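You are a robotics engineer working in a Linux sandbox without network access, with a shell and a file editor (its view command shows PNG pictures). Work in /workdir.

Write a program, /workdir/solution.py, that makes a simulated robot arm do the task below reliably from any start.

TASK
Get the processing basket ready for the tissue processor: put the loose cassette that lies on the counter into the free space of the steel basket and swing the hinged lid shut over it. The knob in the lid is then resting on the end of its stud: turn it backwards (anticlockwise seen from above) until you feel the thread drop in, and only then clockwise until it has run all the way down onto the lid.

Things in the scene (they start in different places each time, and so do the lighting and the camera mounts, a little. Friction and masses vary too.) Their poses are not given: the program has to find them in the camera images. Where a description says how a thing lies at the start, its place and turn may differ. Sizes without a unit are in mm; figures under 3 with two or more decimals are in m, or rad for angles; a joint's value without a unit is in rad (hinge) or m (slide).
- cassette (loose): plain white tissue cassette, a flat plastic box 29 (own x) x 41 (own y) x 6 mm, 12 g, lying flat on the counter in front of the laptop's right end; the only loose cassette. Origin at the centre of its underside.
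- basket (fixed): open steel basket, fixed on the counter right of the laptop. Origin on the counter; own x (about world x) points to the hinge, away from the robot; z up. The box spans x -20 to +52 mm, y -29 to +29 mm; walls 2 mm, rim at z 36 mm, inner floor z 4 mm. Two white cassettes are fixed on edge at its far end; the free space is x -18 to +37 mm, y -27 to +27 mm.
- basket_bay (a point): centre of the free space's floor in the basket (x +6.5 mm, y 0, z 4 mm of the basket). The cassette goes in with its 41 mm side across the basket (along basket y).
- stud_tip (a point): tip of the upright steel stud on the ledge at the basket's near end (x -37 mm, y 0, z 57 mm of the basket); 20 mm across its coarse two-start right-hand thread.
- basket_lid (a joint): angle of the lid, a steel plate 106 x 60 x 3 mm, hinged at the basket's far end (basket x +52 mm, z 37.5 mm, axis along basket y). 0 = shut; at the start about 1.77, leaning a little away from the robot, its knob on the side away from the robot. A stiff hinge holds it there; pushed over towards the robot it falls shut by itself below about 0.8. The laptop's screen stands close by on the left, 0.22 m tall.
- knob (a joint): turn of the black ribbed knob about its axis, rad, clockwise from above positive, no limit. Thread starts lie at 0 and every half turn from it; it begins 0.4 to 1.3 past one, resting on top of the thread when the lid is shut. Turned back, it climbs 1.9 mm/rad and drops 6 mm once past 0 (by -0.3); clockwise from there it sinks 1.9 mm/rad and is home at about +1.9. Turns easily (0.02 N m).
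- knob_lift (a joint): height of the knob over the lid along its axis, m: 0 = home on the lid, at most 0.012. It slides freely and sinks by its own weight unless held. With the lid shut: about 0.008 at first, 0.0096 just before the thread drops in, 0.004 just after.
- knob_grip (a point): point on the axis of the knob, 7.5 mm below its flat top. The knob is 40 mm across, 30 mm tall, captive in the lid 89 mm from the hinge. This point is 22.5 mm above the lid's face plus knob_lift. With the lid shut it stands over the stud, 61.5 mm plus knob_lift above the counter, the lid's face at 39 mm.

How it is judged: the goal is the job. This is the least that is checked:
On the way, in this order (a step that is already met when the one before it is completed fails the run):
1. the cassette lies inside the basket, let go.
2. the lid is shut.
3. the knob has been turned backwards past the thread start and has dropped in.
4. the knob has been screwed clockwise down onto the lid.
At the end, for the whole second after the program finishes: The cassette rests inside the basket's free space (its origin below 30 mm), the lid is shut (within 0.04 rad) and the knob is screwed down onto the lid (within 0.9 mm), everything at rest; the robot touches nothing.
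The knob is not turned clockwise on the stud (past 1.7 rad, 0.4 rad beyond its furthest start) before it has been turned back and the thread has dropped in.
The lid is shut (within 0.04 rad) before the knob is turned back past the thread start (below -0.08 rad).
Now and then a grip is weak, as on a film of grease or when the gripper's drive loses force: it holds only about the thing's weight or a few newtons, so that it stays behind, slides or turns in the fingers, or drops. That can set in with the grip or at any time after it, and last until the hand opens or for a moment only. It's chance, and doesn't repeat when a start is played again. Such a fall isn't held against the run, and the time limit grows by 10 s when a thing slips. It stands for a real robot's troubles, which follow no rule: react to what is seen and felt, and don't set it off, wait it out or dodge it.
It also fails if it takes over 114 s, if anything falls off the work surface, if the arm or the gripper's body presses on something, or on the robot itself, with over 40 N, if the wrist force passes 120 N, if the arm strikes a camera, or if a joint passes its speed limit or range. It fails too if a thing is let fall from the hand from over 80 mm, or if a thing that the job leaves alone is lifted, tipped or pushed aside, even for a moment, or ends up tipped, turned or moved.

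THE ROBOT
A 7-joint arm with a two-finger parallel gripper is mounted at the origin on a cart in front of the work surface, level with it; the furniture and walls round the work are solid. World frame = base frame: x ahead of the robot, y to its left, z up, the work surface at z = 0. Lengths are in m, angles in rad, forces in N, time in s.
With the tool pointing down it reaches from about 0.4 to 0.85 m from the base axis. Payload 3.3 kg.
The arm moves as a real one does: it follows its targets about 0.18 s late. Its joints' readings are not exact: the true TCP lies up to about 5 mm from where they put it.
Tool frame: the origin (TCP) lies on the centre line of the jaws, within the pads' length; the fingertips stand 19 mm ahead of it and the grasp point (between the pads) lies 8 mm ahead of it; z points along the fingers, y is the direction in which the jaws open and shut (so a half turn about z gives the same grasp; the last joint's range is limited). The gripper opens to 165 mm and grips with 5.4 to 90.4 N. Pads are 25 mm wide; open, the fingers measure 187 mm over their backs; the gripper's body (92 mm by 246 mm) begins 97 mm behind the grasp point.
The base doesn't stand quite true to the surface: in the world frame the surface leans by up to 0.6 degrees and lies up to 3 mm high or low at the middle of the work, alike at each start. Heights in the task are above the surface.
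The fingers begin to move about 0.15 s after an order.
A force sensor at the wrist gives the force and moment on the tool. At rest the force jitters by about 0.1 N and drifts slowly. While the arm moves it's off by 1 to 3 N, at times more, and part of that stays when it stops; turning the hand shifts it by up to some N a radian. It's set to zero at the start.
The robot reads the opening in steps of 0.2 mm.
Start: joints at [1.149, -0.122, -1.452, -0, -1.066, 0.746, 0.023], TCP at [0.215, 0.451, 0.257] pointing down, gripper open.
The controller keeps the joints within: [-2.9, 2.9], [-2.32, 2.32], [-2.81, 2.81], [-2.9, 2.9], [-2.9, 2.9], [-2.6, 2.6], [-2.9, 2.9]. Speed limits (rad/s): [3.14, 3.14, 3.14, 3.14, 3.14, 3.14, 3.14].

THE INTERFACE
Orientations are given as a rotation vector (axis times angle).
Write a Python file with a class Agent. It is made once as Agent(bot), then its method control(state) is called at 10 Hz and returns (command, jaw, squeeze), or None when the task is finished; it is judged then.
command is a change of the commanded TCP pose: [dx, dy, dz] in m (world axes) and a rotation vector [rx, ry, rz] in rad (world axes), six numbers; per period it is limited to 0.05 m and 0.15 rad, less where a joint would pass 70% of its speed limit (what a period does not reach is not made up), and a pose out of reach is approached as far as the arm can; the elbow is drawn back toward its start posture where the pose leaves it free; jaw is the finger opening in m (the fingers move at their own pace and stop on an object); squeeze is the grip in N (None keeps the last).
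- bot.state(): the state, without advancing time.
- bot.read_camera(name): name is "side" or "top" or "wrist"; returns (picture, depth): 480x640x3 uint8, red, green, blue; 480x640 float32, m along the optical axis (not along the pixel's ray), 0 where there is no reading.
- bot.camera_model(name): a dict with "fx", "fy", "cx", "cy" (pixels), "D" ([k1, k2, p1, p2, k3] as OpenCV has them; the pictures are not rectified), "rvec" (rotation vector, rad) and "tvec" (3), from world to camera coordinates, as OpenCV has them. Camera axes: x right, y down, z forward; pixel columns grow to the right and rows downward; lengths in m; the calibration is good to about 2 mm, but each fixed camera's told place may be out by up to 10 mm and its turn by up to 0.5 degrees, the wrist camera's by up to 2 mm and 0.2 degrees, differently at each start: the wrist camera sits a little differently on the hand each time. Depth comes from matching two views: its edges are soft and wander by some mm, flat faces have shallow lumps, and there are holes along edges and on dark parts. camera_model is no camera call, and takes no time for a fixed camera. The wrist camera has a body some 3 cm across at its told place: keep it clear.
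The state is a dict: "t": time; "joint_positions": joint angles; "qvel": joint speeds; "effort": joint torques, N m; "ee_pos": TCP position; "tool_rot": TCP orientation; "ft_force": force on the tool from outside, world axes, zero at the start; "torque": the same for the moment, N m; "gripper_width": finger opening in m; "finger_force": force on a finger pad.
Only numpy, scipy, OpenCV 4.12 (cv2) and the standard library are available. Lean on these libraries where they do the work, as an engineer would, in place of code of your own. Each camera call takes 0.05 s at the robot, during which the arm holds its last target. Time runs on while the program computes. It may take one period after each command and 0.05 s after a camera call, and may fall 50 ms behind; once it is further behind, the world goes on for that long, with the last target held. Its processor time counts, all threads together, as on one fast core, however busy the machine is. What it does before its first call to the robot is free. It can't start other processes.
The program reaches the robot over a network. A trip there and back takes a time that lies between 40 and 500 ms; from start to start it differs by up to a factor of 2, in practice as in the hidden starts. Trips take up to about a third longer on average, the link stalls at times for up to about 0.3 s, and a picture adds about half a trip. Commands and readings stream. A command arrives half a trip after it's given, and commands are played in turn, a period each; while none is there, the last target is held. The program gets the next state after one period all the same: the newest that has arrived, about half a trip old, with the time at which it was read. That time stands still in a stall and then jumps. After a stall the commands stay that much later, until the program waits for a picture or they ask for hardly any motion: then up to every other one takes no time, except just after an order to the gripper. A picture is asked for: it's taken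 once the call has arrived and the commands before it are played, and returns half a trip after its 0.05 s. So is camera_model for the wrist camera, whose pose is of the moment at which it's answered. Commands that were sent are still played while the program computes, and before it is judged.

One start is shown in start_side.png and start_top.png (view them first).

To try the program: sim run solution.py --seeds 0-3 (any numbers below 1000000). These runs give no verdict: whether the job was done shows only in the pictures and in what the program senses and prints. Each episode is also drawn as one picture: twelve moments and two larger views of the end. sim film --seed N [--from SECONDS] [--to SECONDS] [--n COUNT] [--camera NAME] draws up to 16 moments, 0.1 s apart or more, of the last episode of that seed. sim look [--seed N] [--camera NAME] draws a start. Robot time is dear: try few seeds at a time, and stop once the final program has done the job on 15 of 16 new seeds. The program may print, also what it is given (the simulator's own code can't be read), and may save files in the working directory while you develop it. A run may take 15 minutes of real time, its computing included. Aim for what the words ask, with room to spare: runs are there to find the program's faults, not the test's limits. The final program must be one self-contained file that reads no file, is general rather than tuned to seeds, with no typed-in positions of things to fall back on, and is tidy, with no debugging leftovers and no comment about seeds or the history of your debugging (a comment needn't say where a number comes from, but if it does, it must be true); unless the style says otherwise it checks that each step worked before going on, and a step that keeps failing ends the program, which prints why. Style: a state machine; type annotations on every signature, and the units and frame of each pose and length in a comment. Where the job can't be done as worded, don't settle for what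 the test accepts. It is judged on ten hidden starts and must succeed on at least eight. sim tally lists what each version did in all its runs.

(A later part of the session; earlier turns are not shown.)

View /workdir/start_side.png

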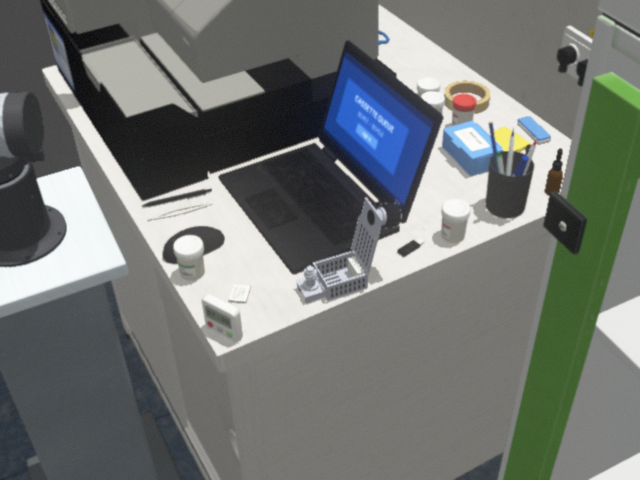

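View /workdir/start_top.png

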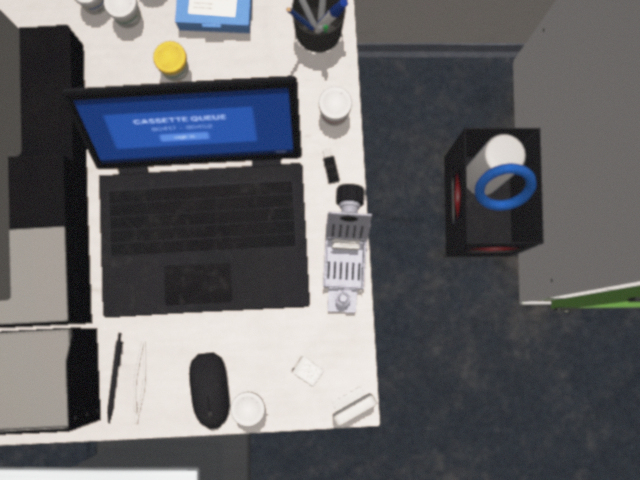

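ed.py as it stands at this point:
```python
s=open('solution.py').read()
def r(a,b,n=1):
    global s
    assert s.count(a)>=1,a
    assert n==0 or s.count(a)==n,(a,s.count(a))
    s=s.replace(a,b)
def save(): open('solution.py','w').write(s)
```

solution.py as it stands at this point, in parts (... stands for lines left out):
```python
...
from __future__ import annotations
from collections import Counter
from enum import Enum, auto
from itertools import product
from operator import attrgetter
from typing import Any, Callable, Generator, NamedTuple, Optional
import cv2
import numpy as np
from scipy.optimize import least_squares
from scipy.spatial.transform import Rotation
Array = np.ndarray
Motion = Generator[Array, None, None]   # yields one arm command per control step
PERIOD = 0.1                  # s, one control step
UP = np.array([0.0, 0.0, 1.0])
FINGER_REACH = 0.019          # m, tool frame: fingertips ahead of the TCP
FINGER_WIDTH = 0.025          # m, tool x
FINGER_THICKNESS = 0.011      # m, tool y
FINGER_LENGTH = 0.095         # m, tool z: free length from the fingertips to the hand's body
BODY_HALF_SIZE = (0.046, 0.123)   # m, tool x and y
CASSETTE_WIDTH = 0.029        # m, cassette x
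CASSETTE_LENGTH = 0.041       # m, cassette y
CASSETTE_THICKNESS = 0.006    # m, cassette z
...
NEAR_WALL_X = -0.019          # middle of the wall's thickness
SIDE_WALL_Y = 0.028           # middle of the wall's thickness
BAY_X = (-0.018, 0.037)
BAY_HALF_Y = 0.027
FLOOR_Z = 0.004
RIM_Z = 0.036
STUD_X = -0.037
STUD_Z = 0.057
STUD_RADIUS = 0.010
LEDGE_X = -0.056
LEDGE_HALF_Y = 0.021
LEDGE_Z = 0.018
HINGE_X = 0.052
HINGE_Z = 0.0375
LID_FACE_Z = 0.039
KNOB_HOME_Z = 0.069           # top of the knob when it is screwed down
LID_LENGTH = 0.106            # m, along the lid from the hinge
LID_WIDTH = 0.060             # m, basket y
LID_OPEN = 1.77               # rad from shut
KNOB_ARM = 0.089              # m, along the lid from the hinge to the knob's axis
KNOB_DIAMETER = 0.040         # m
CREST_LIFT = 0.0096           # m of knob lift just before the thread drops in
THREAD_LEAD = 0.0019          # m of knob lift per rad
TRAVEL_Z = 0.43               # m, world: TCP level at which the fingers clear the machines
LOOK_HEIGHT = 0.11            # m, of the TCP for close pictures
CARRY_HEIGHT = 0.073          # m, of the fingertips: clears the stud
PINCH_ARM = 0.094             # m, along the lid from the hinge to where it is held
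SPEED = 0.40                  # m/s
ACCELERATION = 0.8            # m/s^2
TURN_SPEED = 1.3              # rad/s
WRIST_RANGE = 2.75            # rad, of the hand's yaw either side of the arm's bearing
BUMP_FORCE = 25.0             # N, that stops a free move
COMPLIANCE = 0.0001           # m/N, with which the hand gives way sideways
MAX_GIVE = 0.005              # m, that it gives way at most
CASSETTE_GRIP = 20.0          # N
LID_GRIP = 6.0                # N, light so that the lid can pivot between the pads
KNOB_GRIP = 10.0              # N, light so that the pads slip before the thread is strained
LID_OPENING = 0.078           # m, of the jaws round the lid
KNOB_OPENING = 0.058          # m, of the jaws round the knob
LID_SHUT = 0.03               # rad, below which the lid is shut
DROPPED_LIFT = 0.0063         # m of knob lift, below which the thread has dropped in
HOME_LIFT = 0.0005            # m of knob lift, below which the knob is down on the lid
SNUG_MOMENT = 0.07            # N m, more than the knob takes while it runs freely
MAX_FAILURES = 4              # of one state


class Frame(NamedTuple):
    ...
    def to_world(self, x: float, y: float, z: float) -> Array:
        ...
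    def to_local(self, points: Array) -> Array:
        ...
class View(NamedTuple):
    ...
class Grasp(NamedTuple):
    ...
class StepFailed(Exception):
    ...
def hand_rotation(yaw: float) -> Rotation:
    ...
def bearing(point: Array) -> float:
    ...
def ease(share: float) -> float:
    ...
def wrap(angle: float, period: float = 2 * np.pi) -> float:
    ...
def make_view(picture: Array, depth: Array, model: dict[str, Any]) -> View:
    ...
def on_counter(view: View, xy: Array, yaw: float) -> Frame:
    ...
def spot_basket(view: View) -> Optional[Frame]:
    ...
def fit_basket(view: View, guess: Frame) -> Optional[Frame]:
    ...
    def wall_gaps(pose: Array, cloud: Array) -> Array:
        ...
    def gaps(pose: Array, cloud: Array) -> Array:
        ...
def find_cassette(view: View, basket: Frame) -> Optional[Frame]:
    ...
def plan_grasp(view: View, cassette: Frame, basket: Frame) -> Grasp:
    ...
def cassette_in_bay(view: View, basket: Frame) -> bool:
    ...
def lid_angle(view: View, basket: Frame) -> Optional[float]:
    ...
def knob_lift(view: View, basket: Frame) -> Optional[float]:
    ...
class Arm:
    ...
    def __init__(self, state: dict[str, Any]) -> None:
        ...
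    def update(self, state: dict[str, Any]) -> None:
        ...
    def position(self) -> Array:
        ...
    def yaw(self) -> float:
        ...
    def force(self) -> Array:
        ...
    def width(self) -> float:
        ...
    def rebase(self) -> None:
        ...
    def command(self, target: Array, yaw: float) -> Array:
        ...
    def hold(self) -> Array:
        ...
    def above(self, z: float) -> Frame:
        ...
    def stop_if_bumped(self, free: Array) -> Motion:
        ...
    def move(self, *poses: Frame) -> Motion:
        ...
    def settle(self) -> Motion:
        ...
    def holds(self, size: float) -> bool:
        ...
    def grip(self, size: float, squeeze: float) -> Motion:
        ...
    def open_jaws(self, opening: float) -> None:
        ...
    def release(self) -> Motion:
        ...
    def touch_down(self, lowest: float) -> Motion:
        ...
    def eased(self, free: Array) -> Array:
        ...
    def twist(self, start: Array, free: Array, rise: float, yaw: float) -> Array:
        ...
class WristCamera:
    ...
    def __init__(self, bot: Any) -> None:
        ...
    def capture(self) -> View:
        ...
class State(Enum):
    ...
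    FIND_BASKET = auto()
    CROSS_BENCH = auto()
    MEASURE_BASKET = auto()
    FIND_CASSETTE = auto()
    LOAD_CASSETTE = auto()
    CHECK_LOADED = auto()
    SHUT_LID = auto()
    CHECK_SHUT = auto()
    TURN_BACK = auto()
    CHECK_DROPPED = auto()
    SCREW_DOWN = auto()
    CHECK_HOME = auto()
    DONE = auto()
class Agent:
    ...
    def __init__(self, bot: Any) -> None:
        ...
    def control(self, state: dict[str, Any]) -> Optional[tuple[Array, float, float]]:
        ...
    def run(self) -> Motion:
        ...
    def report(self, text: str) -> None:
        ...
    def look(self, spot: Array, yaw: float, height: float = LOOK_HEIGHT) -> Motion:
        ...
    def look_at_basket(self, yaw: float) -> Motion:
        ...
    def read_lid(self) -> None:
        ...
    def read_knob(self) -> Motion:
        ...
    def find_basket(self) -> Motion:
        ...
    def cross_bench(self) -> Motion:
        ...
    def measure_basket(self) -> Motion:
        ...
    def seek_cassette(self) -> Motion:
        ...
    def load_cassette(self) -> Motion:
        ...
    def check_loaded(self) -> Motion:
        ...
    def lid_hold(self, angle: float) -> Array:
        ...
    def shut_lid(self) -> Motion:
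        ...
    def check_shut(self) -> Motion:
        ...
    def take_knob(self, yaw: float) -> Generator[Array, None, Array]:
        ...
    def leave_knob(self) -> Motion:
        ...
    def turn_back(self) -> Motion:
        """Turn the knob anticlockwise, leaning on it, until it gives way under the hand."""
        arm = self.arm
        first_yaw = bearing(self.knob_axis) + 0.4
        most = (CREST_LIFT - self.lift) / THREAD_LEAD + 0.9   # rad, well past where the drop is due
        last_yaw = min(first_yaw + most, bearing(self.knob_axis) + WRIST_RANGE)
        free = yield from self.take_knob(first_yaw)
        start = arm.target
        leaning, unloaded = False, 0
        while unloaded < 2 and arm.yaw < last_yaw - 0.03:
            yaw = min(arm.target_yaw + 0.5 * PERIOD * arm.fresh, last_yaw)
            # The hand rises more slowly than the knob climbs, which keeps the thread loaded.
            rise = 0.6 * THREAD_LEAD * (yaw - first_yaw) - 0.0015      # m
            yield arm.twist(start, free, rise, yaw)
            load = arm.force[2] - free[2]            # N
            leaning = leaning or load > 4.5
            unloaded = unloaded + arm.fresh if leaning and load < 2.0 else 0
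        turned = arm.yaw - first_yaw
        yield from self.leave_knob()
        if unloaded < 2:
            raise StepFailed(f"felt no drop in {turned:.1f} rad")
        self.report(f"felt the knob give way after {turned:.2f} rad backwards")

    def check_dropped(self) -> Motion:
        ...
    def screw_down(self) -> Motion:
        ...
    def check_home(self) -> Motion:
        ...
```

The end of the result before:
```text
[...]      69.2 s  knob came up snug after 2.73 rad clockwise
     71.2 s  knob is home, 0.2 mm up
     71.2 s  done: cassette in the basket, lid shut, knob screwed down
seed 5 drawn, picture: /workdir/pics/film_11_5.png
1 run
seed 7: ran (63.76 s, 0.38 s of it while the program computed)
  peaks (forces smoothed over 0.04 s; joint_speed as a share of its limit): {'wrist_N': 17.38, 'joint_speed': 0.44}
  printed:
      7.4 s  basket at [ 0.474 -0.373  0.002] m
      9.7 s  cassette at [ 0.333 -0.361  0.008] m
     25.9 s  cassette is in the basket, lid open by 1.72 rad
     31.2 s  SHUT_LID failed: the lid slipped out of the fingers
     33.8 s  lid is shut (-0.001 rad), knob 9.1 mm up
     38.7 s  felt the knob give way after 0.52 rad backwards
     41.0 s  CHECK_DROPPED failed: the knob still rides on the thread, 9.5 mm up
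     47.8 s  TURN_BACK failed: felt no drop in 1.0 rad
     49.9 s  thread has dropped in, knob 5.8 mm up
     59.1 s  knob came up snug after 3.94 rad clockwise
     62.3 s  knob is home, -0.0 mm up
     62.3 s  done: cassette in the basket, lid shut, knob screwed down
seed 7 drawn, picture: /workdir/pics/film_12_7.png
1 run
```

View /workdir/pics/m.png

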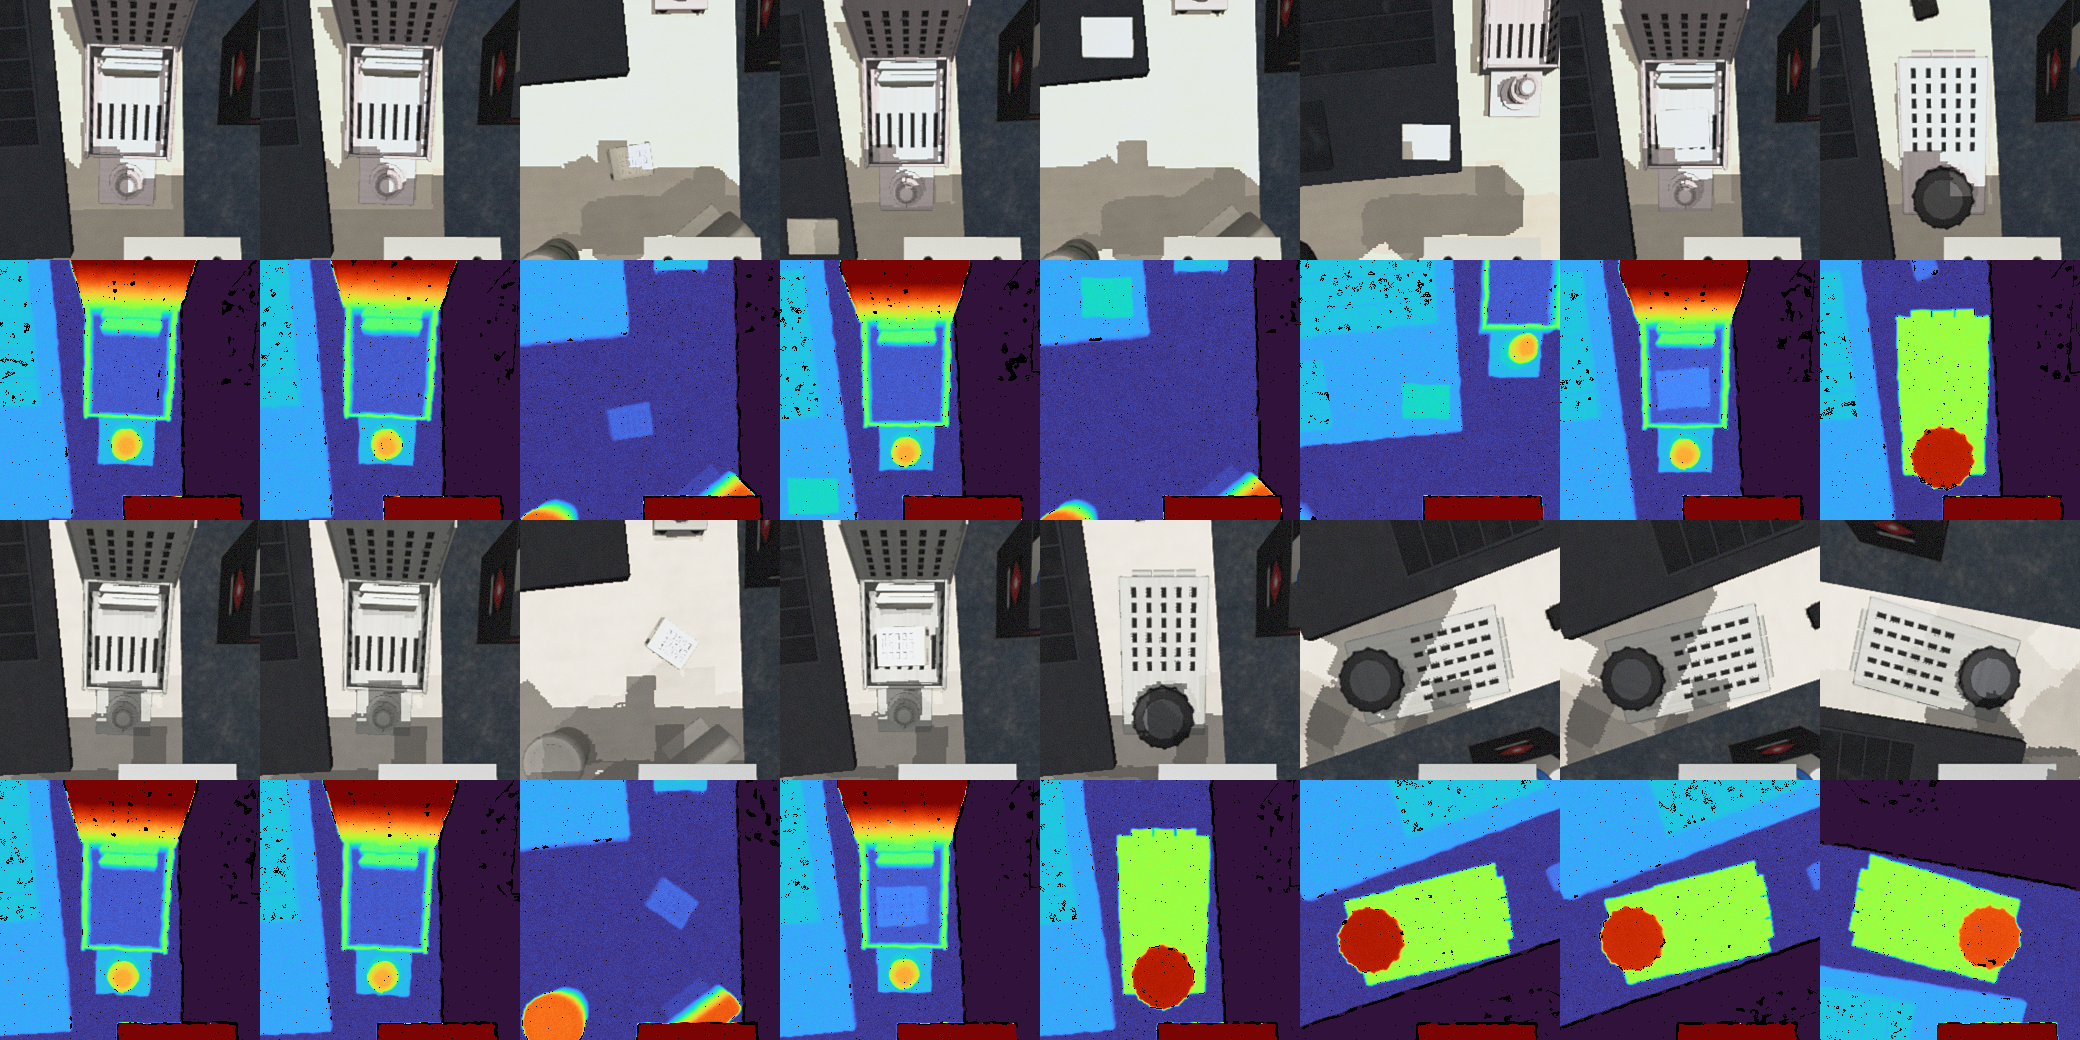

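```bash
cd /workdir; python3 - <<'E'
import ed
from ed import r,save
r('''        leaning, unloaded = False, 0
''','''        press, loaded = 0.002, 4.5                   # m that the hand leans in, N that shows it
        for _ in range(12):
            if arm.force[2] - free[2] > loaded:
                break
            yield arm.twist(start, free, -press, first_yaw)
        leaning, unloaded = False, 0
''')
r("(yaw - first_yaw) - 0.0015      # m","(yaw - first_yaw) - press       # m")
r("load > 4.5","load > loaded")
r("THREAD_LEAD + 0.9   # rad","THREAD_LEAD + 0.8   # rad")
r("DROPPED_LIFT = 0.0063","DROPPED_LIFT = 0.0064")
save()
E
awk 'length>100{print FILENAME": "FNR}' solution.py; sed -n 1,330p solution.py
```

```bash
cd /workdir; sed -n '331,$p' solution.py
```

```text
solution.py: 600
"""Load the cassette into the processing basket, shut the lid and screw the knob down.

Units: lengths in m, angles in rad, forces in N, moments in N m, times in s.
Frames: "world" is the robot's base frame. "basket" has its origin on the counter, x towards
the hinge and z up. A "height" is measured up from the counter. The hand always points down;
its "yaw" is the world direction of its camera side, and the jaws move across that direction.
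"""
from __future__ import annotations

from collections import Counter
from enum import Enum, auto
from itertools import product
from operator import attrgetter
from typing import Any, Callable, Generator, NamedTuple, Optional

import cv2
import numpy as np
from scipy.optimize import least_squares
from scipy.spatial.transform import Rotation

Array = np.ndarray
Motion = Generator[Array, None, None]   # yields one arm command per control step

PERIOD = 0.1                  # s, one control step
UP = np.array([0.0, 0.0, 1.0])
FINGER_REACH = 0.019          # m, tool frame: fingertips ahead of the TCP
FINGER_WIDTH = 0.025          # m, tool x
FINGER_THICKNESS = 0.011      # m, tool y
FINGER_LENGTH = 0.095         # m, tool z: free length from the fingertips to the hand's body
BODY_HALF_SIZE = (0.046, 0.123)   # m, tool x and y

CASSETTE_WIDTH = 0.029        # m, cassette x
CASSETTE_LENGTH = 0.041       # m, cassette y
CASSETTE_THICKNESS = 0.006    # m, cassette z

# m, basket frame
NEAR_WALL_X = -0.019          # middle of the wall's thickness
SIDE_WALL_Y = 0.028           # middle of the wall's thickness
BAY_X = (-0.018, 0.037)
BAY_HALF_Y = 0.027
FLOOR_Z = 0.004
RIM_Z = 0.036
STUD_X = -0.037
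STUD_Z = 0.057
STUD_RADIUS = 0.010
LEDGE_X = -0.056
LEDGE_HALF_Y = 0.021
LEDGE_Z = 0.018
HINGE_X = 0.052
HINGE_Z = 0.0375
LID_FACE_Z = 0.039
KNOB_HOME_Z = 0.069           # top of the knob when it is screwed down

LID_LENGTH = 0.106            # m, along the lid from the hinge
LID_WIDTH = 0.060             # m, basket y
LID_OPEN = 1.77               # rad from shut
KNOB_ARM = 0.089              # m, along the lid from the hinge to the knob's axis
KNOB_DIAMETER = 0.040         # m
CREST_LIFT = 0.0096           # m of knob lift just before the thread drops in
THREAD_LEAD = 0.0019          # m of knob lift per rad

TRAVEL_Z = 0.43               # m, world: TCP level at which the fingers clear the machines
LOOK_HEIGHT = 0.11            # m, of the TCP for close pictures
CARRY_HEIGHT = 0.073          # m, of the fingertips: clears the stud
PINCH_ARM = 0.094             # m, along the lid from the hinge to where it is held
SPEED = 0.40                  # m/s
ACCELERATION = 0.8            # m/s^2
TURN_SPEED = 1.3              # rad/s
WRIST_RANGE = 2.75            # rad, of the hand's yaw either side of the arm's bearing
BUMP_FORCE = 25.0             # N, that stops a free move
COMPLIANCE = 0.0001           # m/N, with which the hand gives way sideways
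MAX_GIVE = 0.005              # m, that it gives way at most
CASSETTE_GRIP = 20.0          # N
LID_GRIP = 6.0                # N, light so that the lid can pivot between the pads
KNOB_GRIP = 10.0              # N, light so that the pads slip before the thread is strained
LID_OPENING = 0.078           # m, of the jaws round the lid
KNOB_OPENING = 0.058          # m, of the jaws round the knob
LID_SHUT = 0.03               # rad, below which the lid is shut
DROPPED_LIFT = 0.0064         # m of knob lift, below which the thread has dropped in
HOME_LIFT = 0.0005            # m of knob lift, below which the knob is down on the lid
SNUG_MOMENT = 0.07            # N m, more than the knob takes while it runs freely
MAX_FAILURES = 4              # of one state


class Frame(NamedTuple):
    """An upright frame: origin in m and yaw in rad, both in the world frame."""

    origin: Array
    yaw: float

    def to_world(self, x: float, y: float, z: float) -> Array:
        """A point of this frame (m) in the world frame (m)."""
        return self.origin + Rotation.from_euler("z", self.yaw).apply([x, y, z])

    def to_local(self, points: Array) -> Array:
        """World points (m) in this frame (m)."""
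        return (points - self.origin) @ Rotation.from_euler("z", self.yaw).as_matrix()


class View(NamedTuple):
    """One picture, pixel by pixel; NaN where there is no depth."""

    points: Array             # m, world frame
    height: Array             # m above the counter
    pale: Array               # True where the colour could be the cassette's
    counter: Array            # the counter's plane, world frame, m: z = [x, y, 1] @ counter


class Grasp(NamedTuple):
    """How to take the cassette."""

    pose: Frame               # point of its upper face between the jaws, and the hand's yaw
    offset: float             # m, of that point from the face's middle, along the pose's x
    size: float               # m, of the cassette between the jaws
    opening: float            # m, of the jaws on the way down
    ground: float             # m, world z at which the fingertips should meet something


class StepFailed(Exception):
    """A state did not get what it was after; the message says why."""


def hand_rotation(yaw: float) -> Rotation:
    """World orientation of the tool pointing down at the given yaw (rad)."""
    return Rotation.from_euler("yz", [np.pi, yaw])


def bearing(point: Array) -> float:
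    """Direction (rad, world) of a world point (m) from the base's axis."""
    return float(np.arctan2(point[1], point[0]))


def ease(share: float) -> float:
    """Progress from 0 to 1 that starts and ends at rest."""
    share = min(max(share, 0.0), 1.0)
    return share * share * (3 - 2 * share)


def wrap(angle: float, period: float = 2 * np.pi) -> float:
    """The equivalent angle (rad) nearest to zero."""
    return (angle + period / 2) % period - period / 2


# ---------------------------------------------------------------------------- perception

def make_view(picture: Array, depth: Array, model: dict[str, Any]) -> View:
    """Lift a depth picture (m, camera frame) into the world frame and fit the counter."""
    matrix = np.array([[model["fx"], 0, model["cx"]], [0, model["fy"], model["cy"]], [0, 0, 1]])
    pixels = np.indices(depth.shape, np.float32)[::-1].reshape(2, -1).T.copy()
    rays = cv2.undistortPoints(pixels[:, None], matrix, np.asarray(model["D"]))
    ranges = np.where(depth > 0, depth, np.nan)[..., None]
    in_camera = np.dstack([rays.reshape(*depth.shape, 2) * ranges, ranges])
    points = (in_camera - model["tvec"]) @ Rotation.from_rotvec(model["rvec"]).as_matrix()

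    grey = cv2.cvtColor(picture, cv2.COLOR_RGB2GRAY)
    pale = grey > 0.38 * np.percentile(grey[::4, ::4], 98)
    level = points[::4, ::4][(pale & (np.abs(points[..., 2]) < 0.03))[::4, ::4]]
    counter = np.zeros(3)
    if len(level) > 50:
        design = np.column_stack([level[:, :2], np.ones(len(level))])
        counter[2] = np.percentile(level[:, 2], 35)
        for band in (0.005, 0.003, 0.002, 0.0015):   # m about the plane
            near = np.abs(level[:, 2] - design @ counter) < band
            counter = np.linalg.lstsq(design[near], level[near, 2], rcond=None)[0]
    return View(points, points[..., 2] - points[..., :2] @ counter[:2] - counter[2], pale, counter)


def on_counter(view: View, xy: Array, yaw: float) -> Frame:
    """The frame that stands on the counter at xy (m, world) with this yaw (rad, world)."""
    return Frame(np.append(xy, np.append(xy, 1.0) @ view.counter), float(yaw))


def spot_basket(view: View) -> Optional[Frame]:
    """Rough pose of the open basket, by matching its relief against the whole view."""
    cell, span = 0.003, 1.0                          # m: grid step, reach searched from the base
    seen = (np.abs(view.points[..., :2]) < span - cell).all(axis=-1) & (view.height > 0)
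    relief = np.zeros((round(2 * span / cell),) * 2, np.float32)
    index = np.round((view.points[seen][:, :2] + span) / cell).astype(int)
    np.maximum.at(relief, tuple(index.T), view.height[seen].astype(np.float32))

    x, y = np.mgrid[-0.075:0.150:cell, -0.051:0.052:cell]   # m, basket frame
    lid_end = HINGE_X - LID_LENGTH * np.cos(LID_OPEN)
    within = np.abs(y) < LID_WIDTH / 2
    shape = np.select(
        [np.hypot(x - STUD_X, y) < STUD_RADIUS,
         (x > LEDGE_X) & (x < NEAR_WALL_X) & (np.abs(y) < LEDGE_HALF_Y),
         (x > BAY_X[0]) & (x < BAY_X[1]) & (np.abs(y) < BAY_HALF_Y - cell / 2),
         (x > NEAR_WALL_X) & (x < HINGE_X) & within,
         (x >= HINGE_X) & (x < lid_end) & within,
         (x >= lid_end) & (x < lid_end + 0.045) & (np.abs(y) < KNOB_DIAMETER / 2)],
        [STUD_Z, LEDGE_Z, FLOOR_Z, RIM_Z, HINGE_Z - (x - HINGE_X) * np.tan(LID_OPEN),
         HINGE_Z + KNOB_ARM + 0.005])
    template = cv2.GaussianBlur(shape.astype(np.float32), (0, 0), 2.0)
    relief = cv2.GaussianBlur(relief, (0, 0), 2.0)
    misfit, _, (column, row), _ = cv2.minMaxLoc(cv2.matchTemplate(relief, template, cv2.TM_SQDIFF))
    if misfit > 0.3 * np.sum(template ** 2):
        return None
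    return on_counter(view, np.array([row, column]) * cell - span - [x[0, 0], y[0, 0]], 0.0)


def fit_basket(view: View, guess: Frame) -> Optional[Frame]:
    """Exact pose of the open basket, from its stud and three walls seen from close above."""
    nearby = np.linalg.norm(view.points[..., :2] - guess.origin[:2], axis=-1) < 0.10
    points, height = view.points[nearby], view.height[nearby]
    off_stud = np.linalg.norm((points - guess.to_world(STUD_X, 0, 0))[:, :2], axis=1)
    stud_points = points[(off_stud < 0.045) & (np.abs(height - STUD_Z) < 0.010)]
    if len(stud_points) < 100:
        return None
    stud = stud_points.mean(axis=0)
    walls = points[(height > RIM_Z - 0.008) & (height < RIM_Z + 0.003)]

    def wall_gaps(pose: Array, cloud: Array) -> Array:
        """Distance (m) of world points from the nearest wall at pose (x, y, yaw; world)."""
        x, y, _ = on_counter(view, pose[:2], pose[2]).to_local(cloud).T
        side, near = np.abs(y) - SIDE_WALL_Y, x - NEAR_WALL_X
        return np.where(np.abs(side) < np.abs(near), side, near)

    def gaps(pose: Array, cloud: Array) -> Array:
        """Wall gaps and the stud's offset (m); the stud weighs about as much as one wall."""
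        offset = on_counter(view, pose[:2], pose[2]).to_local(stud)[:2] - [STUD_X, 0]
        return np.append(wall_gaps(pose, cloud), offset * np.sqrt(len(cloud) / 3))

    pose = np.append((guess.origin + stud - guess.to_world(STUD_X, 0, 0))[:2], guess.yaw)
    for band in (0.015, 0.006, 0.003):               # m about the walls
        x = on_counter(view, pose[:2], pose[2]).to_local(walls)[:, 0]
        cloud = walls[(x > NEAR_WALL_X - 0.004) & (x < BAY_X[1] - 0.008)
                      & (np.abs(wall_gaps(pose, walls)) < band)]
        if len(cloud) < 100:
            return None
        pose = least_squares(gaps, pose, args=(cloud,), x_scale=[0.03, 0.03, 1.0]).x
    return on_counter(view, pose[:2], pose[2])


def find_cassette(view: View, basket: Frame) -> Optional[Frame]:
    """Middle of the cassette's upper face, with y along its length; None if it is not seen.

    It is the flat raised patch of the right size that is no part of the basket. Should it have
    fallen onto something, its pale colour tells the two apart.
    """
    x, y, z = np.moveaxis(basket.to_local(view.points), -1, 0)
    margin = 0.003                                   # m round the basket's own surfaces
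    between_sides = np.abs(y) < SIDE_WALL_Y + margin
    box = between_sides & (x > NEAR_WALL_X - margin) & (z < RIM_Z + 0.001)
    lid = between_sides & (x > HINGE_X - margin)
    ledge = (x > LEDGE_X - margin) & (np.abs(y) < LEDGE_HALF_Y + margin) & (z < LEDGE_Z + margin)
    stud = (np.hypot(x - STUD_X, y) < STUD_RADIUS + margin) & (z < STUD_Z + margin)
    raised = (view.height > CASSETTE_THICKNESS / 2) & (view.height < 0.075)
    raised &= view.pale | (view.height < 1.5 * CASSETTE_THICKNESS)
    mask = cv2.medianBlur((raised & ~(box | lid | ledge | stud)).astype(np.uint8), 3)
    mask = cv2.morphologyEx(mask, cv2.MORPH_OPEN,
                            cv2.getStructuringElement(cv2.MORPH_ELLIPSE, (7, 7)))
    count, labels, stats, _ = cv2.connectedComponentsWithStats(mask)

    best, least_misfit = None, 0.010                 # m, width and length errors together
    for label in range(1, count):
        if not 200 < stats[label, cv2.CC_STAT_AREA] < 5000:
            continue
        patch = whole = view.points[(labels == label) & raised]
        for band in (0.006, 0.004, 0.003, 0.002):    # m about its plane: sheds the smeared edges
            middle = patch.mean(axis=0)
            axes = np.linalg.svd(patch - middle, full_matrices=False)[2]
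            off_plane = np.abs((whole - middle) @ axes[2])
            patch = whole[off_plane <= max(band, np.median(off_plane))]
        if abs(axes[2, 2]) < 0.4 or len(patch) < 0.7 * len(whole):
            continue                                 # too steep, or not flat
        face = axes[:2]
        corners = cv2.boxPoints(cv2.minAreaRect(((patch - middle) @ face.T).astype(np.float32)))
        short, long = sorted(np.diff(corners[:3], axis=0) @ face, key=np.linalg.norm)
        misfit = (abs(np.linalg.norm(short) - CASSETTE_WIDTH)
                  + abs(np.linalg.norm(long) - CASSETTE_LENGTH))
        if misfit < least_misfit:
            best, least_misfit = Frame(middle, float(np.arctan2(-long[0], long[1]))), misfit
    return best


def plan_grasp(view: View, cassette: Frame, basket: Frame) -> Grasp:
    """Take the cassette by its ends; off-centre or by its sides if something is in the way."""
    nearby = np.linalg.norm(view.points[..., :2] - cassette.origin[:2], axis=-1) < 0.06
    points = view.points[nearby & (view.height < 0.08)]
    underside = cassette.origin[2] - CASSETTE_THICKNESS            # m, world z
    easy_yaw = bearing(cassette.origin) + 0.5                      # rad, world
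    lid_edge = np.array([basket.to_world(HINGE_X, y, HINGE_Z + LID_LENGTH)
                         for y in np.linspace(-LID_WIDTH / 2, LID_WIDTH / 2, 5)])   # m, world
    ways = ((CASSETTE_LENGTH, CASSETTE_WIDTH, 0.0), (CASSETTE_WIDTH, CASSETTE_LENGTH, np.pi / 2))
    shares = (0.0, 0.2, -0.2, 0.4, -0.4)             # of the gripped edge, off its middle
    slacks = (0.016, 0.007)                          # m, of the open jaws round the cassette
    blocked = []
    for (size, edge, turn), share, slack in product(ways, shares, slacks):
        yaw = easy_yaw + wrap(cassette.yaw + turn - easy_yaw, np.pi)
        pose = Frame(Frame(cassette.origin, yaw).to_world(share * edge, 0, 0), yaw)
        x, y, _ = np.abs(pose.to_local(points)).T
        beneath = ((x < FINGER_WIDTH / 2 + 0.003) & (y > size / 2 + 0.003)
                   & (y < (size + slack) / 2 + FINGER_THICKNESS + 0.002))
        ground = float(np.percentile(points[beneath, 2], 97)) if beneath.any() else underside
        ground = max(ground, underside - 0.003)
        if (np.abs(pose.to_local(lid_edge))[:, :2] < BODY_HALF_SIZE).all(axis=1).any():
            ground = max(ground, lid_edge[0, 2] - FINGER_LENGTH)
        grasp = Grasp(pose, share * edge, size, size + slack, ground)
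        if ground < underside + 0.004:
            return grasp
        blocked.append(grasp)
    return min(blocked, key=attrgetter("ground"))


def cassette_in_bay(view: View, basket: Frame) -> bool:
    """Whether something lies on the floor of the free space and stays below the rim."""
    x, y, z = np.moveaxis(basket.to_local(view.points), -1, 0)
    inset = 0.004                                    # m, keeps the walls' soft edges out
    heights = z[(x > BAY_X[0] + inset) & (x < BAY_X[1] - inset)
                & (np.abs(y) < BAY_HALF_Y - inset) & (z < 0.08)]
    return bool(len(heights) > 1500 and np.mean(heights > FLOOR_Z + 0.004) > 0.06
                and np.mean(heights > RIM_Z + 0.001) < 0.01)


def lid_angle(view: View, basket: Frame) -> Optional[float]:
    """Angle of the lid from shut (rad), from where its plate stands about the hinge."""
    x, y, z = np.moveaxis(basket.to_local(view.points[::2, ::2]), -1, 0)
    along, above = HINGE_X - x, z - HINGE_Z
    radius = np.hypot(along, above)
    inner = np.abs(y) < KNOB_DIAMETER / 2 + 0.002
    outer = ~inner & (np.abs(y) < LID_WIDTH / 2)
    plate = outer & (np.abs(radius - PINCH_ARM) < 0.014) & (above > -0.003)   # beside the knob
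    if plate.sum() < 40:                             # the free end is out of the picture
        plate = inner & (radius > 0.025) & (radius < 0.060) & (above > -0.003)
    if plate.sum() < 40:
        return None
    face = float(np.median(np.arctan2(above[plate], along[plate])))
    half_plate = (LID_FACE_Z - HINGE_Z) / float(np.median(radius[plate]))
    return face + half_plate * (1 if face > np.pi / 2 else -1)
```

```text

def knob_lift(view: View, basket: Frame) -> Optional[float]:
    """How far the knob stands off the shut lid (m), from its top's height over the lid's face."""
    x, y, z = np.moveaxis(basket.to_local(view.points), -1, 0)
    top = (np.hypot(x - STUD_X, y) < 0.016) & (np.abs(z - KNOB_HOME_Z - 0.006) < 0.012)
    plate = (x > -0.010) & (x < 0.020) & (np.abs(y) < 0.022) & (np.abs(z - LID_FACE_Z) < 0.006)
    if top.sum() < 50 or plate.sum() < 50:
        return None
    step = np.median(view.height[top]) - np.median(view.height[plate])
    return float(step) - (KNOB_HOME_Z - LID_FACE_Z)


# ---------------------------------------------------------------------------- motion

class Arm:
    """The commanded pose, the latest readings, and the motions that the states are made of."""

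    def __init__(self, state: dict[str, Any]) -> None:
        self.state = state
        self.fresh = True                            # False while the link stalls
        self.jaw = float(state["gripper_width"])     # m, commanded
        self.opening = self.jaw                      # m, to which the jaws return from a grip
        self.squeeze = CASSETTE_GRIP                 # N, commanded
        self.target = self.position                  # m, world: commanded TCP
        self.rotation = Rotation.from_rotvec(state["tool_rot"])    # world: commanded
        self.target_yaw = bearing(self.rotation.apply([-1, 0, 0]))  # rad, world, not wrapped

    def update(self, state: dict[str, Any]) -> None:
        """Take in the newest readings."""
        self.fresh = state["t"] > self.state["t"]
        self.state = state

    @property
    def position(self) -> Array:
        """Measured TCP (m, world)."""
        return np.array(self.state["ee_pos"])

    @property
    def yaw(self) -> float:
        """Measured yaw (rad, world), on the same turn as the commanded one."""
        yaw = bearing(Rotation.from_rotvec(self.state["tool_rot"]).apply([-1, 0, 0]))
        return self.target_yaw + wrap(yaw - self.target_yaw)

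    @property
    def force(self) -> Array:
        """Force on the tool (N, world)."""
        return np.array(self.state["ft_force"])

    @property
    def width(self) -> float:
        """Measured opening of the jaws (m)."""
        return float(self.state["gripper_width"])

    def rebase(self) -> None:
        """At rest and touching nothing, the measured pose is the commanded one."""
        self.target, self.target_yaw = self.position, self.yaw
        self.rotation = Rotation.from_rotvec(self.state["tool_rot"])

    def command(self, target: Array, yaw: float) -> Array:
        """The command that sets the TCP's target (m, world) and yaw (rad, world)."""
        rotation = hand_rotation(yaw)
        change = np.append(target - self.target, (rotation * self.rotation.inv()).as_rotvec())
        self.target, self.target_yaw, self.rotation = np.array(target), yaw, rotation
        return change

    def hold(self) -> Array:
        """The command that keeps the pose."""
        return self.command(self.target, self.target_yaw)

    def above(self, z: float) -> Frame:
        """The commanded pose, raised to at least z (m, world)."""
        return Frame(np.append(self.target[:2], max(self.target[2], z)), self.target_yaw)

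    def stop_if_bumped(self, free: Array) -> Motion:
        """Fail if the force has left its free reading (N, world) by too much."""
        if np.linalg.norm(self.force - free) > BUMP_FORCE:
            back = np.clip(self.position - self.target, -0.02, 0.02)
            yield self.command(self.target + back, self.target_yaw)
            raise StepFailed("the hand ran into something")

    def move(self, *poses: Frame) -> Motion:
        """Go through TCP poses in straight legs with slightly rounded corners, and settle."""
        start = np.append(self.target, self.target_yaw)
        legs = np.diff([start] + [np.append(*pose) for pose in poses], axis=0)
        lengths = np.linalg.norm(legs[:, :3], axis=1)
        overlap = 0.2                                # s that two legs share
        durations = np.max([1.5 * lengths / SPEED, np.sqrt(6 * lengths / ACCELERATION),
                            1.5 * np.abs(legs[:, 3]) / TURN_SPEED], axis=0, initial=overlap)
        begins = np.append(0.0, np.cumsum(durations - overlap)[:-1])
        free = self.force
        for step in range(1, int(np.ceil((begins[-1] + durations[-1]) / PERIOD)) + 1):
            pose = start + [ease(share) for share in (step * PERIOD - begins) / durations] @ legs
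            yield self.command(pose[:3], pose[3])
            yield from self.stop_if_bumped(free)
        yield from self.settle()

    def settle(self) -> Motion:
        """Wait until the readings show the arm at rest at its target."""
        for _ in range(30):
            yield self.hold()
            if (np.linalg.norm(self.position - self.target) < 0.008
                    and abs(self.yaw - self.target_yaw) < 0.03
                    and np.abs(self.state["qvel"]).max() < 0.012):
                return
        self.rebase()
        raise StepFailed("the arm did not reach its pose")

    def holds(self, size: float) -> bool:
        """Whether the jaws stand on a thing of this size (m)."""
        return abs(self.width - size) < 0.004

    def grip(self, size: float, squeeze: float) -> Motion:
        """Close on a thing of this size (m); were it lost, the jaws would close little more."""
        self.jaw, self.squeeze = size - 0.010, squeeze
        firm = 0
        for _ in range(20):
            yield self.hold()
            firm = firm + self.fresh if self.holds(size) else 0
            if firm >= 3:
                return
        raise StepFailed(f"the jaws closed to {self.width * 1e3:.0f} mm, not {size * 1e3:.0f} mm")

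    def open_jaws(self, opening: float) -> None:
        """Set the jaws (m) for the next grip."""
        self.jaw = self.opening = opening

    def release(self) -> Motion:
        """Open the jaws as they were before the grip, and wait for them."""
        self.jaw = self.opening
        for _ in range(20):
            if self.width > self.opening - 0.003:
                return
            yield self.hold()

    def touch_down(self, lowest: float) -> Motion:
        """Sink until the fingertips touch, or the TCP is at z = lowest (m, world); ease off."""
        free = self.force[2]
        for _ in range(50):
            if self.force[2] - free > 1.5:
                break
            if self.position[2] < lowest + 0.0005:
                return
            z = max(self.target[2] - 0.0003 * self.fresh, lowest)
            yield self.command(np.append(self.target[:2], z), self.target_yaw)
        yield self.command(self.above(self.position[2] + 0.0012).origin, self.target_yaw)
        for _ in range(20):
            if self.force[2] - free < 1.0:
                return
            yield self.hold()

    def eased(self, free: Array) -> Array:
        """A target (m, world) that gives way to the force beyond its free reading (N, world)."""
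        return self.position + COMPLIANCE * (self.force - free)

    def twist(self, start: Array, free: Array, rise: float, yaw: float) -> Array:
        """The command for this yaw (rad) and rise (m) over start (m, world), giving way in xy."""
        aside = np.clip(self.eased(free) - start, -MAX_GIVE, MAX_GIVE)
        return self.command(start + np.append(aside[:2], rise), yaw)


class WristCamera:
    """The wrist camera's lens and its mount on the hand, asked for once to save round trips."""

    def __init__(self, bot: Any) -> None:
        """The arm must be at rest."""
        self.bot = bot
        self.model = bot.camera_model("wrist")
        state = bot.state()
        from_world = Rotation.from_rotvec(self.model["rvec"])
        tool = Rotation.from_rotvec(state["tool_rot"])
        self.from_tool = from_world * tool
        centre = -from_world.inv().apply(self.model["tvec"])           # m, world
        self.place = tool.inv().apply(centre - state["ee_pos"])        # m, tool frame

    def capture(self) -> View:
        """Take a picture; the arm must be at rest."""
        picture, depth = self.bot.read_camera("wrist")
        state = self.bot.state()
        tool = Rotation.from_rotvec(state["tool_rot"])
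        from_world = self.from_tool * tool.inv()
        centre = state["ee_pos"] + tool.apply(self.place)              # m, world
        pose = {"rvec": from_world.as_rotvec(), "tvec": -from_world.apply(centre)}
        return make_view(picture, depth, {**self.model, **pose})


# ---------------------------------------------------------------------------- the job

class State(Enum):
    """The steps of the job."""

    FIND_BASKET = auto()
    CROSS_BENCH = auto()
    MEASURE_BASKET = auto()
    FIND_CASSETTE = auto()
    LOAD_CASSETTE = auto()
    CHECK_LOADED = auto()
    SHUT_LID = auto()
    CHECK_SHUT = auto()
    TURN_BACK = auto()
    CHECK_DROPPED = auto()
    SCREW_DOWN = auto()
    CHECK_HOME = auto()
    DONE = auto()


class Agent:
    """State machine: each action is followed by a look, which decides whether to repeat it."""

    def __init__(self, bot: Any) -> None:
        self.bot = bot
        self.arm = Arm(bot.state())
        self.basket: Frame                           # set by FIND_BASKET
        self.camera: WristCamera                     # set by MEASURE_BASKET
        self.view: View                              # the newest wrist picture
        self.grasp: Grasp                            # set by FIND_CASSETTE
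        self.knob_axis: Array                        # m, world xy
        self.lid: float                              # rad from shut, as last seen
        self.lift: float                             # m, of the knob off the lid, as last seen
        self.machine = self.run()

    def control(self, state: dict[str, Any]) -> Optional[tuple[Array, float, float]]:
        """One control step: (command, jaw, squeeze), or None when the program has ended."""
        self.arm.update(state)
        command = next(self.machine, None)
        return None if command is None else (command, self.arm.jaw, self.arm.squeeze)

    def run(self) -> Motion:
        """Step through the states until the job is done or one of them keeps failing."""
        # state: (what it does, next state if that worked, next state if it failed)
        table: dict[State, tuple[Callable[[], Motion], State, State]] = {
            State.FIND_BASKET: (self.find_basket, State.CROSS_BENCH, State.FIND_BASKET),
            State.CROSS_BENCH: (self.cross_bench, State.MEASURE_BASKET, State.CROSS_BENCH),
            State.MEASURE_BASKET: (self.measure_basket, State.FIND_CASSETTE, State.MEASURE_BASKET),
            State.FIND_CASSETTE: (self.seek_cassette, State.LOAD_CASSETTE, State.CHECK_LOADED),
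            State.LOAD_CASSETTE: (self.load_cassette, State.CHECK_LOADED, State.CHECK_LOADED),
            State.CHECK_LOADED: (self.check_loaded, State.SHUT_LID, State.FIND_CASSETTE),
            State.SHUT_LID: (self.shut_lid, State.CHECK_SHUT, State.CHECK_SHUT),
            State.CHECK_SHUT: (self.check_shut, State.TURN_BACK, State.SHUT_LID),
            State.TURN_BACK: (self.turn_back, State.CHECK_DROPPED, State.CHECK_DROPPED),
            State.CHECK_DROPPED: (self.check_dropped, State.SCREW_DOWN, State.TURN_BACK),
            State.SCREW_DOWN: (self.screw_down, State.CHECK_HOME, State.CHECK_HOME),
            State.CHECK_HOME: (self.check_home, State.DONE, State.SCREW_DOWN),
        }
        failures: Counter[State] = Counter()
        state = State.FIND_BASKET
        while state is not State.DONE:
            action, on_success, on_failure = table[state]
            try:
                yield from action()
                state = on_success
            except StepFailed as reason:
                self.report(f"{state.name} failed: {reason}")
                yield from self.arm.release()
                failures[state] += 1
                if failures[state] >= MAX_FAILURES:
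                    self.report(f"giving up, {state.name} keeps failing: {reason}")
                    return
                state = on_failure
        self.report("done: cassette in the basket, lid shut, knob screwed down")

    def report(self, text: str) -> None:
        """Print a line of progress."""
        print(f"{self.arm.state['t']:5.1f} s  {text}")

    # ------------------------------------------------------------------------ looking

    def look(self, spot: Array, yaw: float, height: float = LOOK_HEIGHT) -> Motion:
        """Picture spot (m, world) from straight above, at this yaw (rad) and TCP height (m)."""
        arm, counter_z = self.arm, self.basket.origin[2]
        tcp = np.append((spot - hand_rotation(yaw).apply(self.camera.place))[:2], counter_z + height)
        if np.linalg.norm(tcp - arm.target) > 0.01:
            yield from arm.move(arm.above(counter_z + LOOK_HEIGHT), Frame(tcp, yaw))
        self.view = self.camera.capture()
        arm.update(self.bot.state())
        arm.rebase()

    def look_at_basket(self, yaw: float) -> Motion:
        """Picture the free space, the stud or knob, and the lid, at this yaw (rad, world)."""
        yield from self.look(self.basket.to_world(-0.005, 0, 0), yaw)

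    def read_lid(self) -> None:
        """Take the lid's angle from the newest picture."""
        angle = lid_angle(self.view, self.basket)
        if angle is None:
            raise StepFailed("the lid is not to be seen")
        self.lid = angle

    def read_knob(self) -> Motion:
        """Take the knob's lift from the newest picture, or from another side if it is too dark."""
        lift = knob_lift(self.view, self.basket)
        if lift is None:
            yield from self.look_at_basket(self.basket.yaw + 0.7)
            lift = knob_lift(self.view, self.basket)
        if lift is None:
            raise StepFailed("the knob is not to be seen on the shut lid")
        self.lift = lift

    # ------------------------------------------------------------------------ basket

    def find_basket(self) -> Motion:
        """Spot the basket from the top camera."""
        yield self.arm.hold()
        basket = spot_basket(make_view(*self.bot.read_camera("top"), self.bot.camera_model("top")))
        if basket is None:
            raise StepFailed("the top camera shows no open basket")
        self.basket = basket

    def cross_bench(self) -> Motion:
        """Swing over the machines beside the start pose and come down before the basket."""
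        arm = self.arm
        arm.open_jaws(KNOB_OPENING)
        goal = Frame(self.basket.to_world(-0.090, -0.013, LOOK_HEIGHT), self.basket.yaw)
        midway = (bearing(arm.target) + bearing(goal.origin)) / 2
        radius = 0.40                                # m from the base's axis
        yield from arm.move(
            arm.above(TRAVEL_Z),
            Frame(np.array([radius * np.cos(midway), radius * np.sin(midway), TRAVEL_Z]), midway),
            Frame(goal.origin + 0.22 * UP, goal.yaw), goal)

    def measure_basket(self) -> Motion:
        """Fix the basket's pose with the wrist camera."""
        self.camera = WristCamera(self.bot)
        for _ in range(2):                           # the second look is a centred one
            yield from self.look_at_basket(self.basket.yaw)
            basket = fit_basket(self.view, self.basket)
            if basket is None:
                raise StepFailed("the wrist camera shows no stud and walls")
            self.basket = basket
        self.knob_axis = basket.to_world(STUD_X, 0, 0)[:2]
        self.report(f"basket at {basket.origin.round(3)} m")

    # ------------------------------------------------------------------------ cassette

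    def seek_cassette(self) -> Motion:
        """Search the counter before and beside the basket, and plan the grasp from above."""
        basket = self.basket
        # m, basket xy: views that together cover that part of the counter
        for x, y in ((-0.16, 0.03), (-0.06, 0.04), (0.03, 0.05), (-0.02, -0.04)):
            spot = basket.to_world(x, y, 0)
            yield from self.look(spot, basket.yaw, LOOK_HEIGHT + 0.04)
            cassette = find_cassette(self.view, basket)
            if cassette is not None and np.linalg.norm((cassette.origin - spot)[:2]) > 0.06:
                yield from self.look(cassette.origin, basket.yaw, LOOK_HEIGHT + 0.04)
                cassette = find_cassette(self.view, basket)
            if cassette is not None:
                self.grasp = plan_grasp(self.view, cassette, basket)
                self.report(f"cassette at {cassette.origin.round(3)} m")
                return
        raise StepFailed("no loose cassette is to be seen")

    def load_cassette(self) -> Motion:
        """Pick the cassette up, carry it low over the stud and let it go at the basket's rim."""
        arm, basket, grasp = self.arm, self.basket, self.grasp
        carry_z = basket.origin[2] + CARRY_HEIGHT + FINGER_REACH       # m, world, of the TCP
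        touch = np.append(grasp.pose.origin[:2], grasp.ground + FINGER_REACH)
        arm.open_jaws(grasp.opening)
        yield from arm.move(Frame(np.append(touch[:2], carry_z + 0.025), grasp.pose.yaw),
                            Frame(touch + 0.003 * UP, grasp.pose.yaw))
        yield from arm.touch_down(touch[2] - 0.005)
        yield from arm.grip(grasp.size, CASSETTE_GRIP)

        # The fingers do not fit into the basket beside the cassette, so they stop at the rim;
        # with the jaws along the basket, the hand's body has to clear the open lid as well.
        by_ends = grasp.size == CASSETTE_LENGTH
        yaw = basket.yaw if by_ends else basket.yaw - np.pi / 2
        tips = RIM_Z + (0.004 if by_ends else 0.016)                   # m, basket z
        over_bay = Frame(basket.to_world(np.mean(BAY_X), 0, tips + FINGER_REACH), yaw)
        drop = over_bay.to_world(grasp.offset, 0, 0)                   # m, world, of the TCP
        yield from arm.move(arm.above(carry_z))
        if not arm.holds(grasp.size):
            raise StepFailed("the cassette stayed behind")
        yield from arm.move(Frame(np.append(drop[:2], carry_z), yaw), Frame(drop, yaw))
        if not arm.holds(grasp.size):
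            raise StepFailed("the cassette slipped out on the way")
        yield from arm.release()

    def check_loaded(self) -> Motion:
        """See that the cassette lies in the free space, below the rim."""
        yield from self.look_at_basket(self.basket.yaw)
        if not cassette_in_bay(self.view, self.basket):
            raise StepFailed("the cassette does not lie in the basket")
        self.read_lid()
        self.report(f"cassette is in the basket, lid open by {self.lid:.2f} rad")

    # ------------------------------------------------------------------------ lid

    def lid_hold(self, angle: float) -> Array:
        """TCP (m, world) that pinches the lid's edges beside the knob at this lid angle (rad)."""
        overlap = 0.007                              # m, fingertips below the pinched point
        return self.basket.to_world(HINGE_X - PINCH_ARM * np.cos(angle), 0,
                                    HINGE_Z + PINCH_ARM * np.sin(angle) + FINGER_REACH - overlap)

    def shut_lid(self) -> Motion:
        """Pinch the lid by its edges and lead it round its hinge all the way down."""
        arm, yaw = self.arm, self.basket.yaw
        start = self.lid_hold(self.lid)
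        over = np.append(start[:2], max(start[2] + 0.035, arm.target[2]))
        arm.open_jaws(LID_OPENING)
        yield from arm.move(arm.above(over[2]), Frame(over, yaw), Frame(start, yaw))
        free = arm.force
        yield from arm.grip(LID_WIDTH, LID_GRIP)
        across = self.basket.to_world(0, 1, 0) - self.basket.origin
        steps = max(10, round(17 * self.lid))
        for step in range(1, steps + 1):
            on_arc = self.lid_hold(self.lid * (1 - ease(step / steps)))
            aside = np.clip((arm.eased(free) - start) @ across, -MAX_GIVE, MAX_GIVE)   # m
            yield arm.command(on_arc + aside * across, yaw)
            yield from arm.stop_if_bumped(free)
            if not arm.holds(LID_WIDTH):
                raise StepFailed("the lid slipped out of the fingers")
        yield from arm.settle()
        yield from arm.release()

    def check_shut(self) -> Motion:
        """See that the lid lies on the basket."""
        yield from self.look_at_basket(self.basket.yaw)
        self.read_lid()
        if self.lid > LID_SHUT:
            raise StepFailed(f"the lid stands open by {self.lid:.2f} rad")
        yield from self.read_knob()
        self.report(f"lid is shut ({self.lid:.3f} rad), knob {self.lift * 1e3:.1f} mm up")

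    # ------------------------------------------------------------------------ knob

    def take_knob(self, yaw: float) -> Generator[Array, None, Array]:
        """Grip the knob at this yaw (rad, world); returns the force read just before (N, world)."""
        arm = self.arm
        top = self.basket.origin[2] + KNOB_HOME_Z + self.lift          # m, world z
        hold = np.append(self.knob_axis, top + FINGER_REACH - 0.015)
        arm.open_jaws(KNOB_OPENING)
        yield from arm.move(Frame(np.append(hold[:2], arm.target[2]), yaw), Frame(hold, yaw))
        free = arm.force
        yield from arm.grip(KNOB_DIAMETER, KNOB_GRIP)
        return free

    def leave_knob(self) -> Motion:
        """Stop turning and let go; by now the hand has centred itself on the knob's axis."""
        yield from self.arm.settle()
        self.knob_axis = self.arm.position[:2]
        yield self.arm.command(self.arm.position, self.arm.target_yaw)
        yield from self.arm.release()

    def turn_back(self) -> Motion:
        """Turn the knob anticlockwise, leaning on it, until it gives way under the hand."""
        arm = self.arm
        first_yaw = bearing(self.knob_axis) + 0.4
        most = (CREST_LIFT - self.lift) / THREAD_LEAD + 0.8   # rad, well past where the drop is due
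        last_yaw = min(first_yaw + most, bearing(self.knob_axis) + WRIST_RANGE)
        free = yield from self.take_knob(first_yaw)
        start = arm.target
        press, loaded = 0.002, 4.5                   # m that the hand leans in, N that shows it
        for _ in range(12):
            if arm.force[2] - free[2] > loaded:
                break
            yield arm.twist(start, free, -press, first_yaw)
        leaning, unloaded = False, 0
        while unloaded < 2 and arm.yaw < last_yaw - 0.03:
            yaw = min(arm.target_yaw + 0.5 * PERIOD * arm.fresh, last_yaw)
            # The hand rises more slowly than the knob climbs, which keeps the thread loaded.
            rise = 0.6 * THREAD_LEAD * (yaw - first_yaw) - press       # m
            yield arm.twist(start, free, rise, yaw)
            load = arm.force[2] - free[2]            # N
            leaning = leaning or load > loaded
            unloaded = unloaded + arm.fresh if leaning and load < 2.0 else 0
        turned = arm.yaw - first_yaw
        yield from self.leave_knob()
        if unloaded < 2:
            raise StepFailed(f"felt no drop in {turned:.1f} rad")
        self.report(f"felt the knob give way after {turned:.2f} rad backwards")

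    def check_dropped(self) -> Motion:
        """See that the knob has sunk, since a slipping grip feels like the drop too."""
        yield from self.look_at_basket(bearing(self.knob_axis) + 2.0)
        yield from self.read_knob()
        if self.lift > DROPPED_LIFT:
            raise StepFailed(f"the knob still rides on the thread, {self.lift * 1e3:.1f} mm up")
        self.report(f"thread has dropped in, knob {self.lift * 1e3:.1f} mm up")

    def screw_down(self) -> Motion:
        """Turn the knob clockwise, following it down, until it comes up snug."""
        arm = self.arm
        run = max(self.lift, 0.0) / THREAD_LEAD      # rad until the knob meets the lid
        most = run + 1.6                             # rad, with the thread's play taken up
        lowest_yaw = bearing(self.knob_axis) - WRIST_RANGE
        first_yaw = min(max(arm.target_yaw, lowest_yaw + most), lowest_yaw + 2 * WRIST_RANGE)
        last_yaw = max(first_yaw - most, lowest_yaw)
        free = yield from self.take_knob(first_yaw)
        start = arm.target
        running = [arm.state["torque"][2]]           # N m, world z, while the knob runs freely
        snug = 0
        while snug < 2 and arm.yaw > last_yaw + 0.03:
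            speed = 0.9 if first_yaw - arm.target_yaw < run + 0.4 else 0.45   # rad/s
            yaw = max(arm.target_yaw - speed * PERIOD * arm.fresh, last_yaw)
            rise = -THREAD_LEAD * min(first_yaw - yaw, run) - 0.0005   # m
            yield arm.twist(start, free, rise, yaw)
            moment = arm.state["torque"][2]
            snug = snug + arm.fresh if moment > np.median(running[-15:]) + SNUG_MOMENT else 0
            if first_yaw - arm.yaw < run:
                running.append(moment)
        turned = first_yaw - arm.yaw
        yield from self.leave_knob()
        if snug < 2:
            raise StepFailed(f"the knob did not come up snug in {turned:.1f} rad")
        self.report(f"knob came up snug after {turned:.2f} rad clockwise")

    def check_home(self) -> Motion:
        """See that the knob is down on the lid; this leaves the hand clear of everything."""
        yield from self.look_at_basket(max(self.arm.target_yaw, self.basket.yaw - 1.3))
        yield from self.read_knob()
        if self.lift > HOME_LIFT:
            raise StepFailed(f"the knob is still {self.lift * 1e3:.1f} mm up")
        self.report(f"knob is home, {self.lift * 1e3:.1f} mm up")
```

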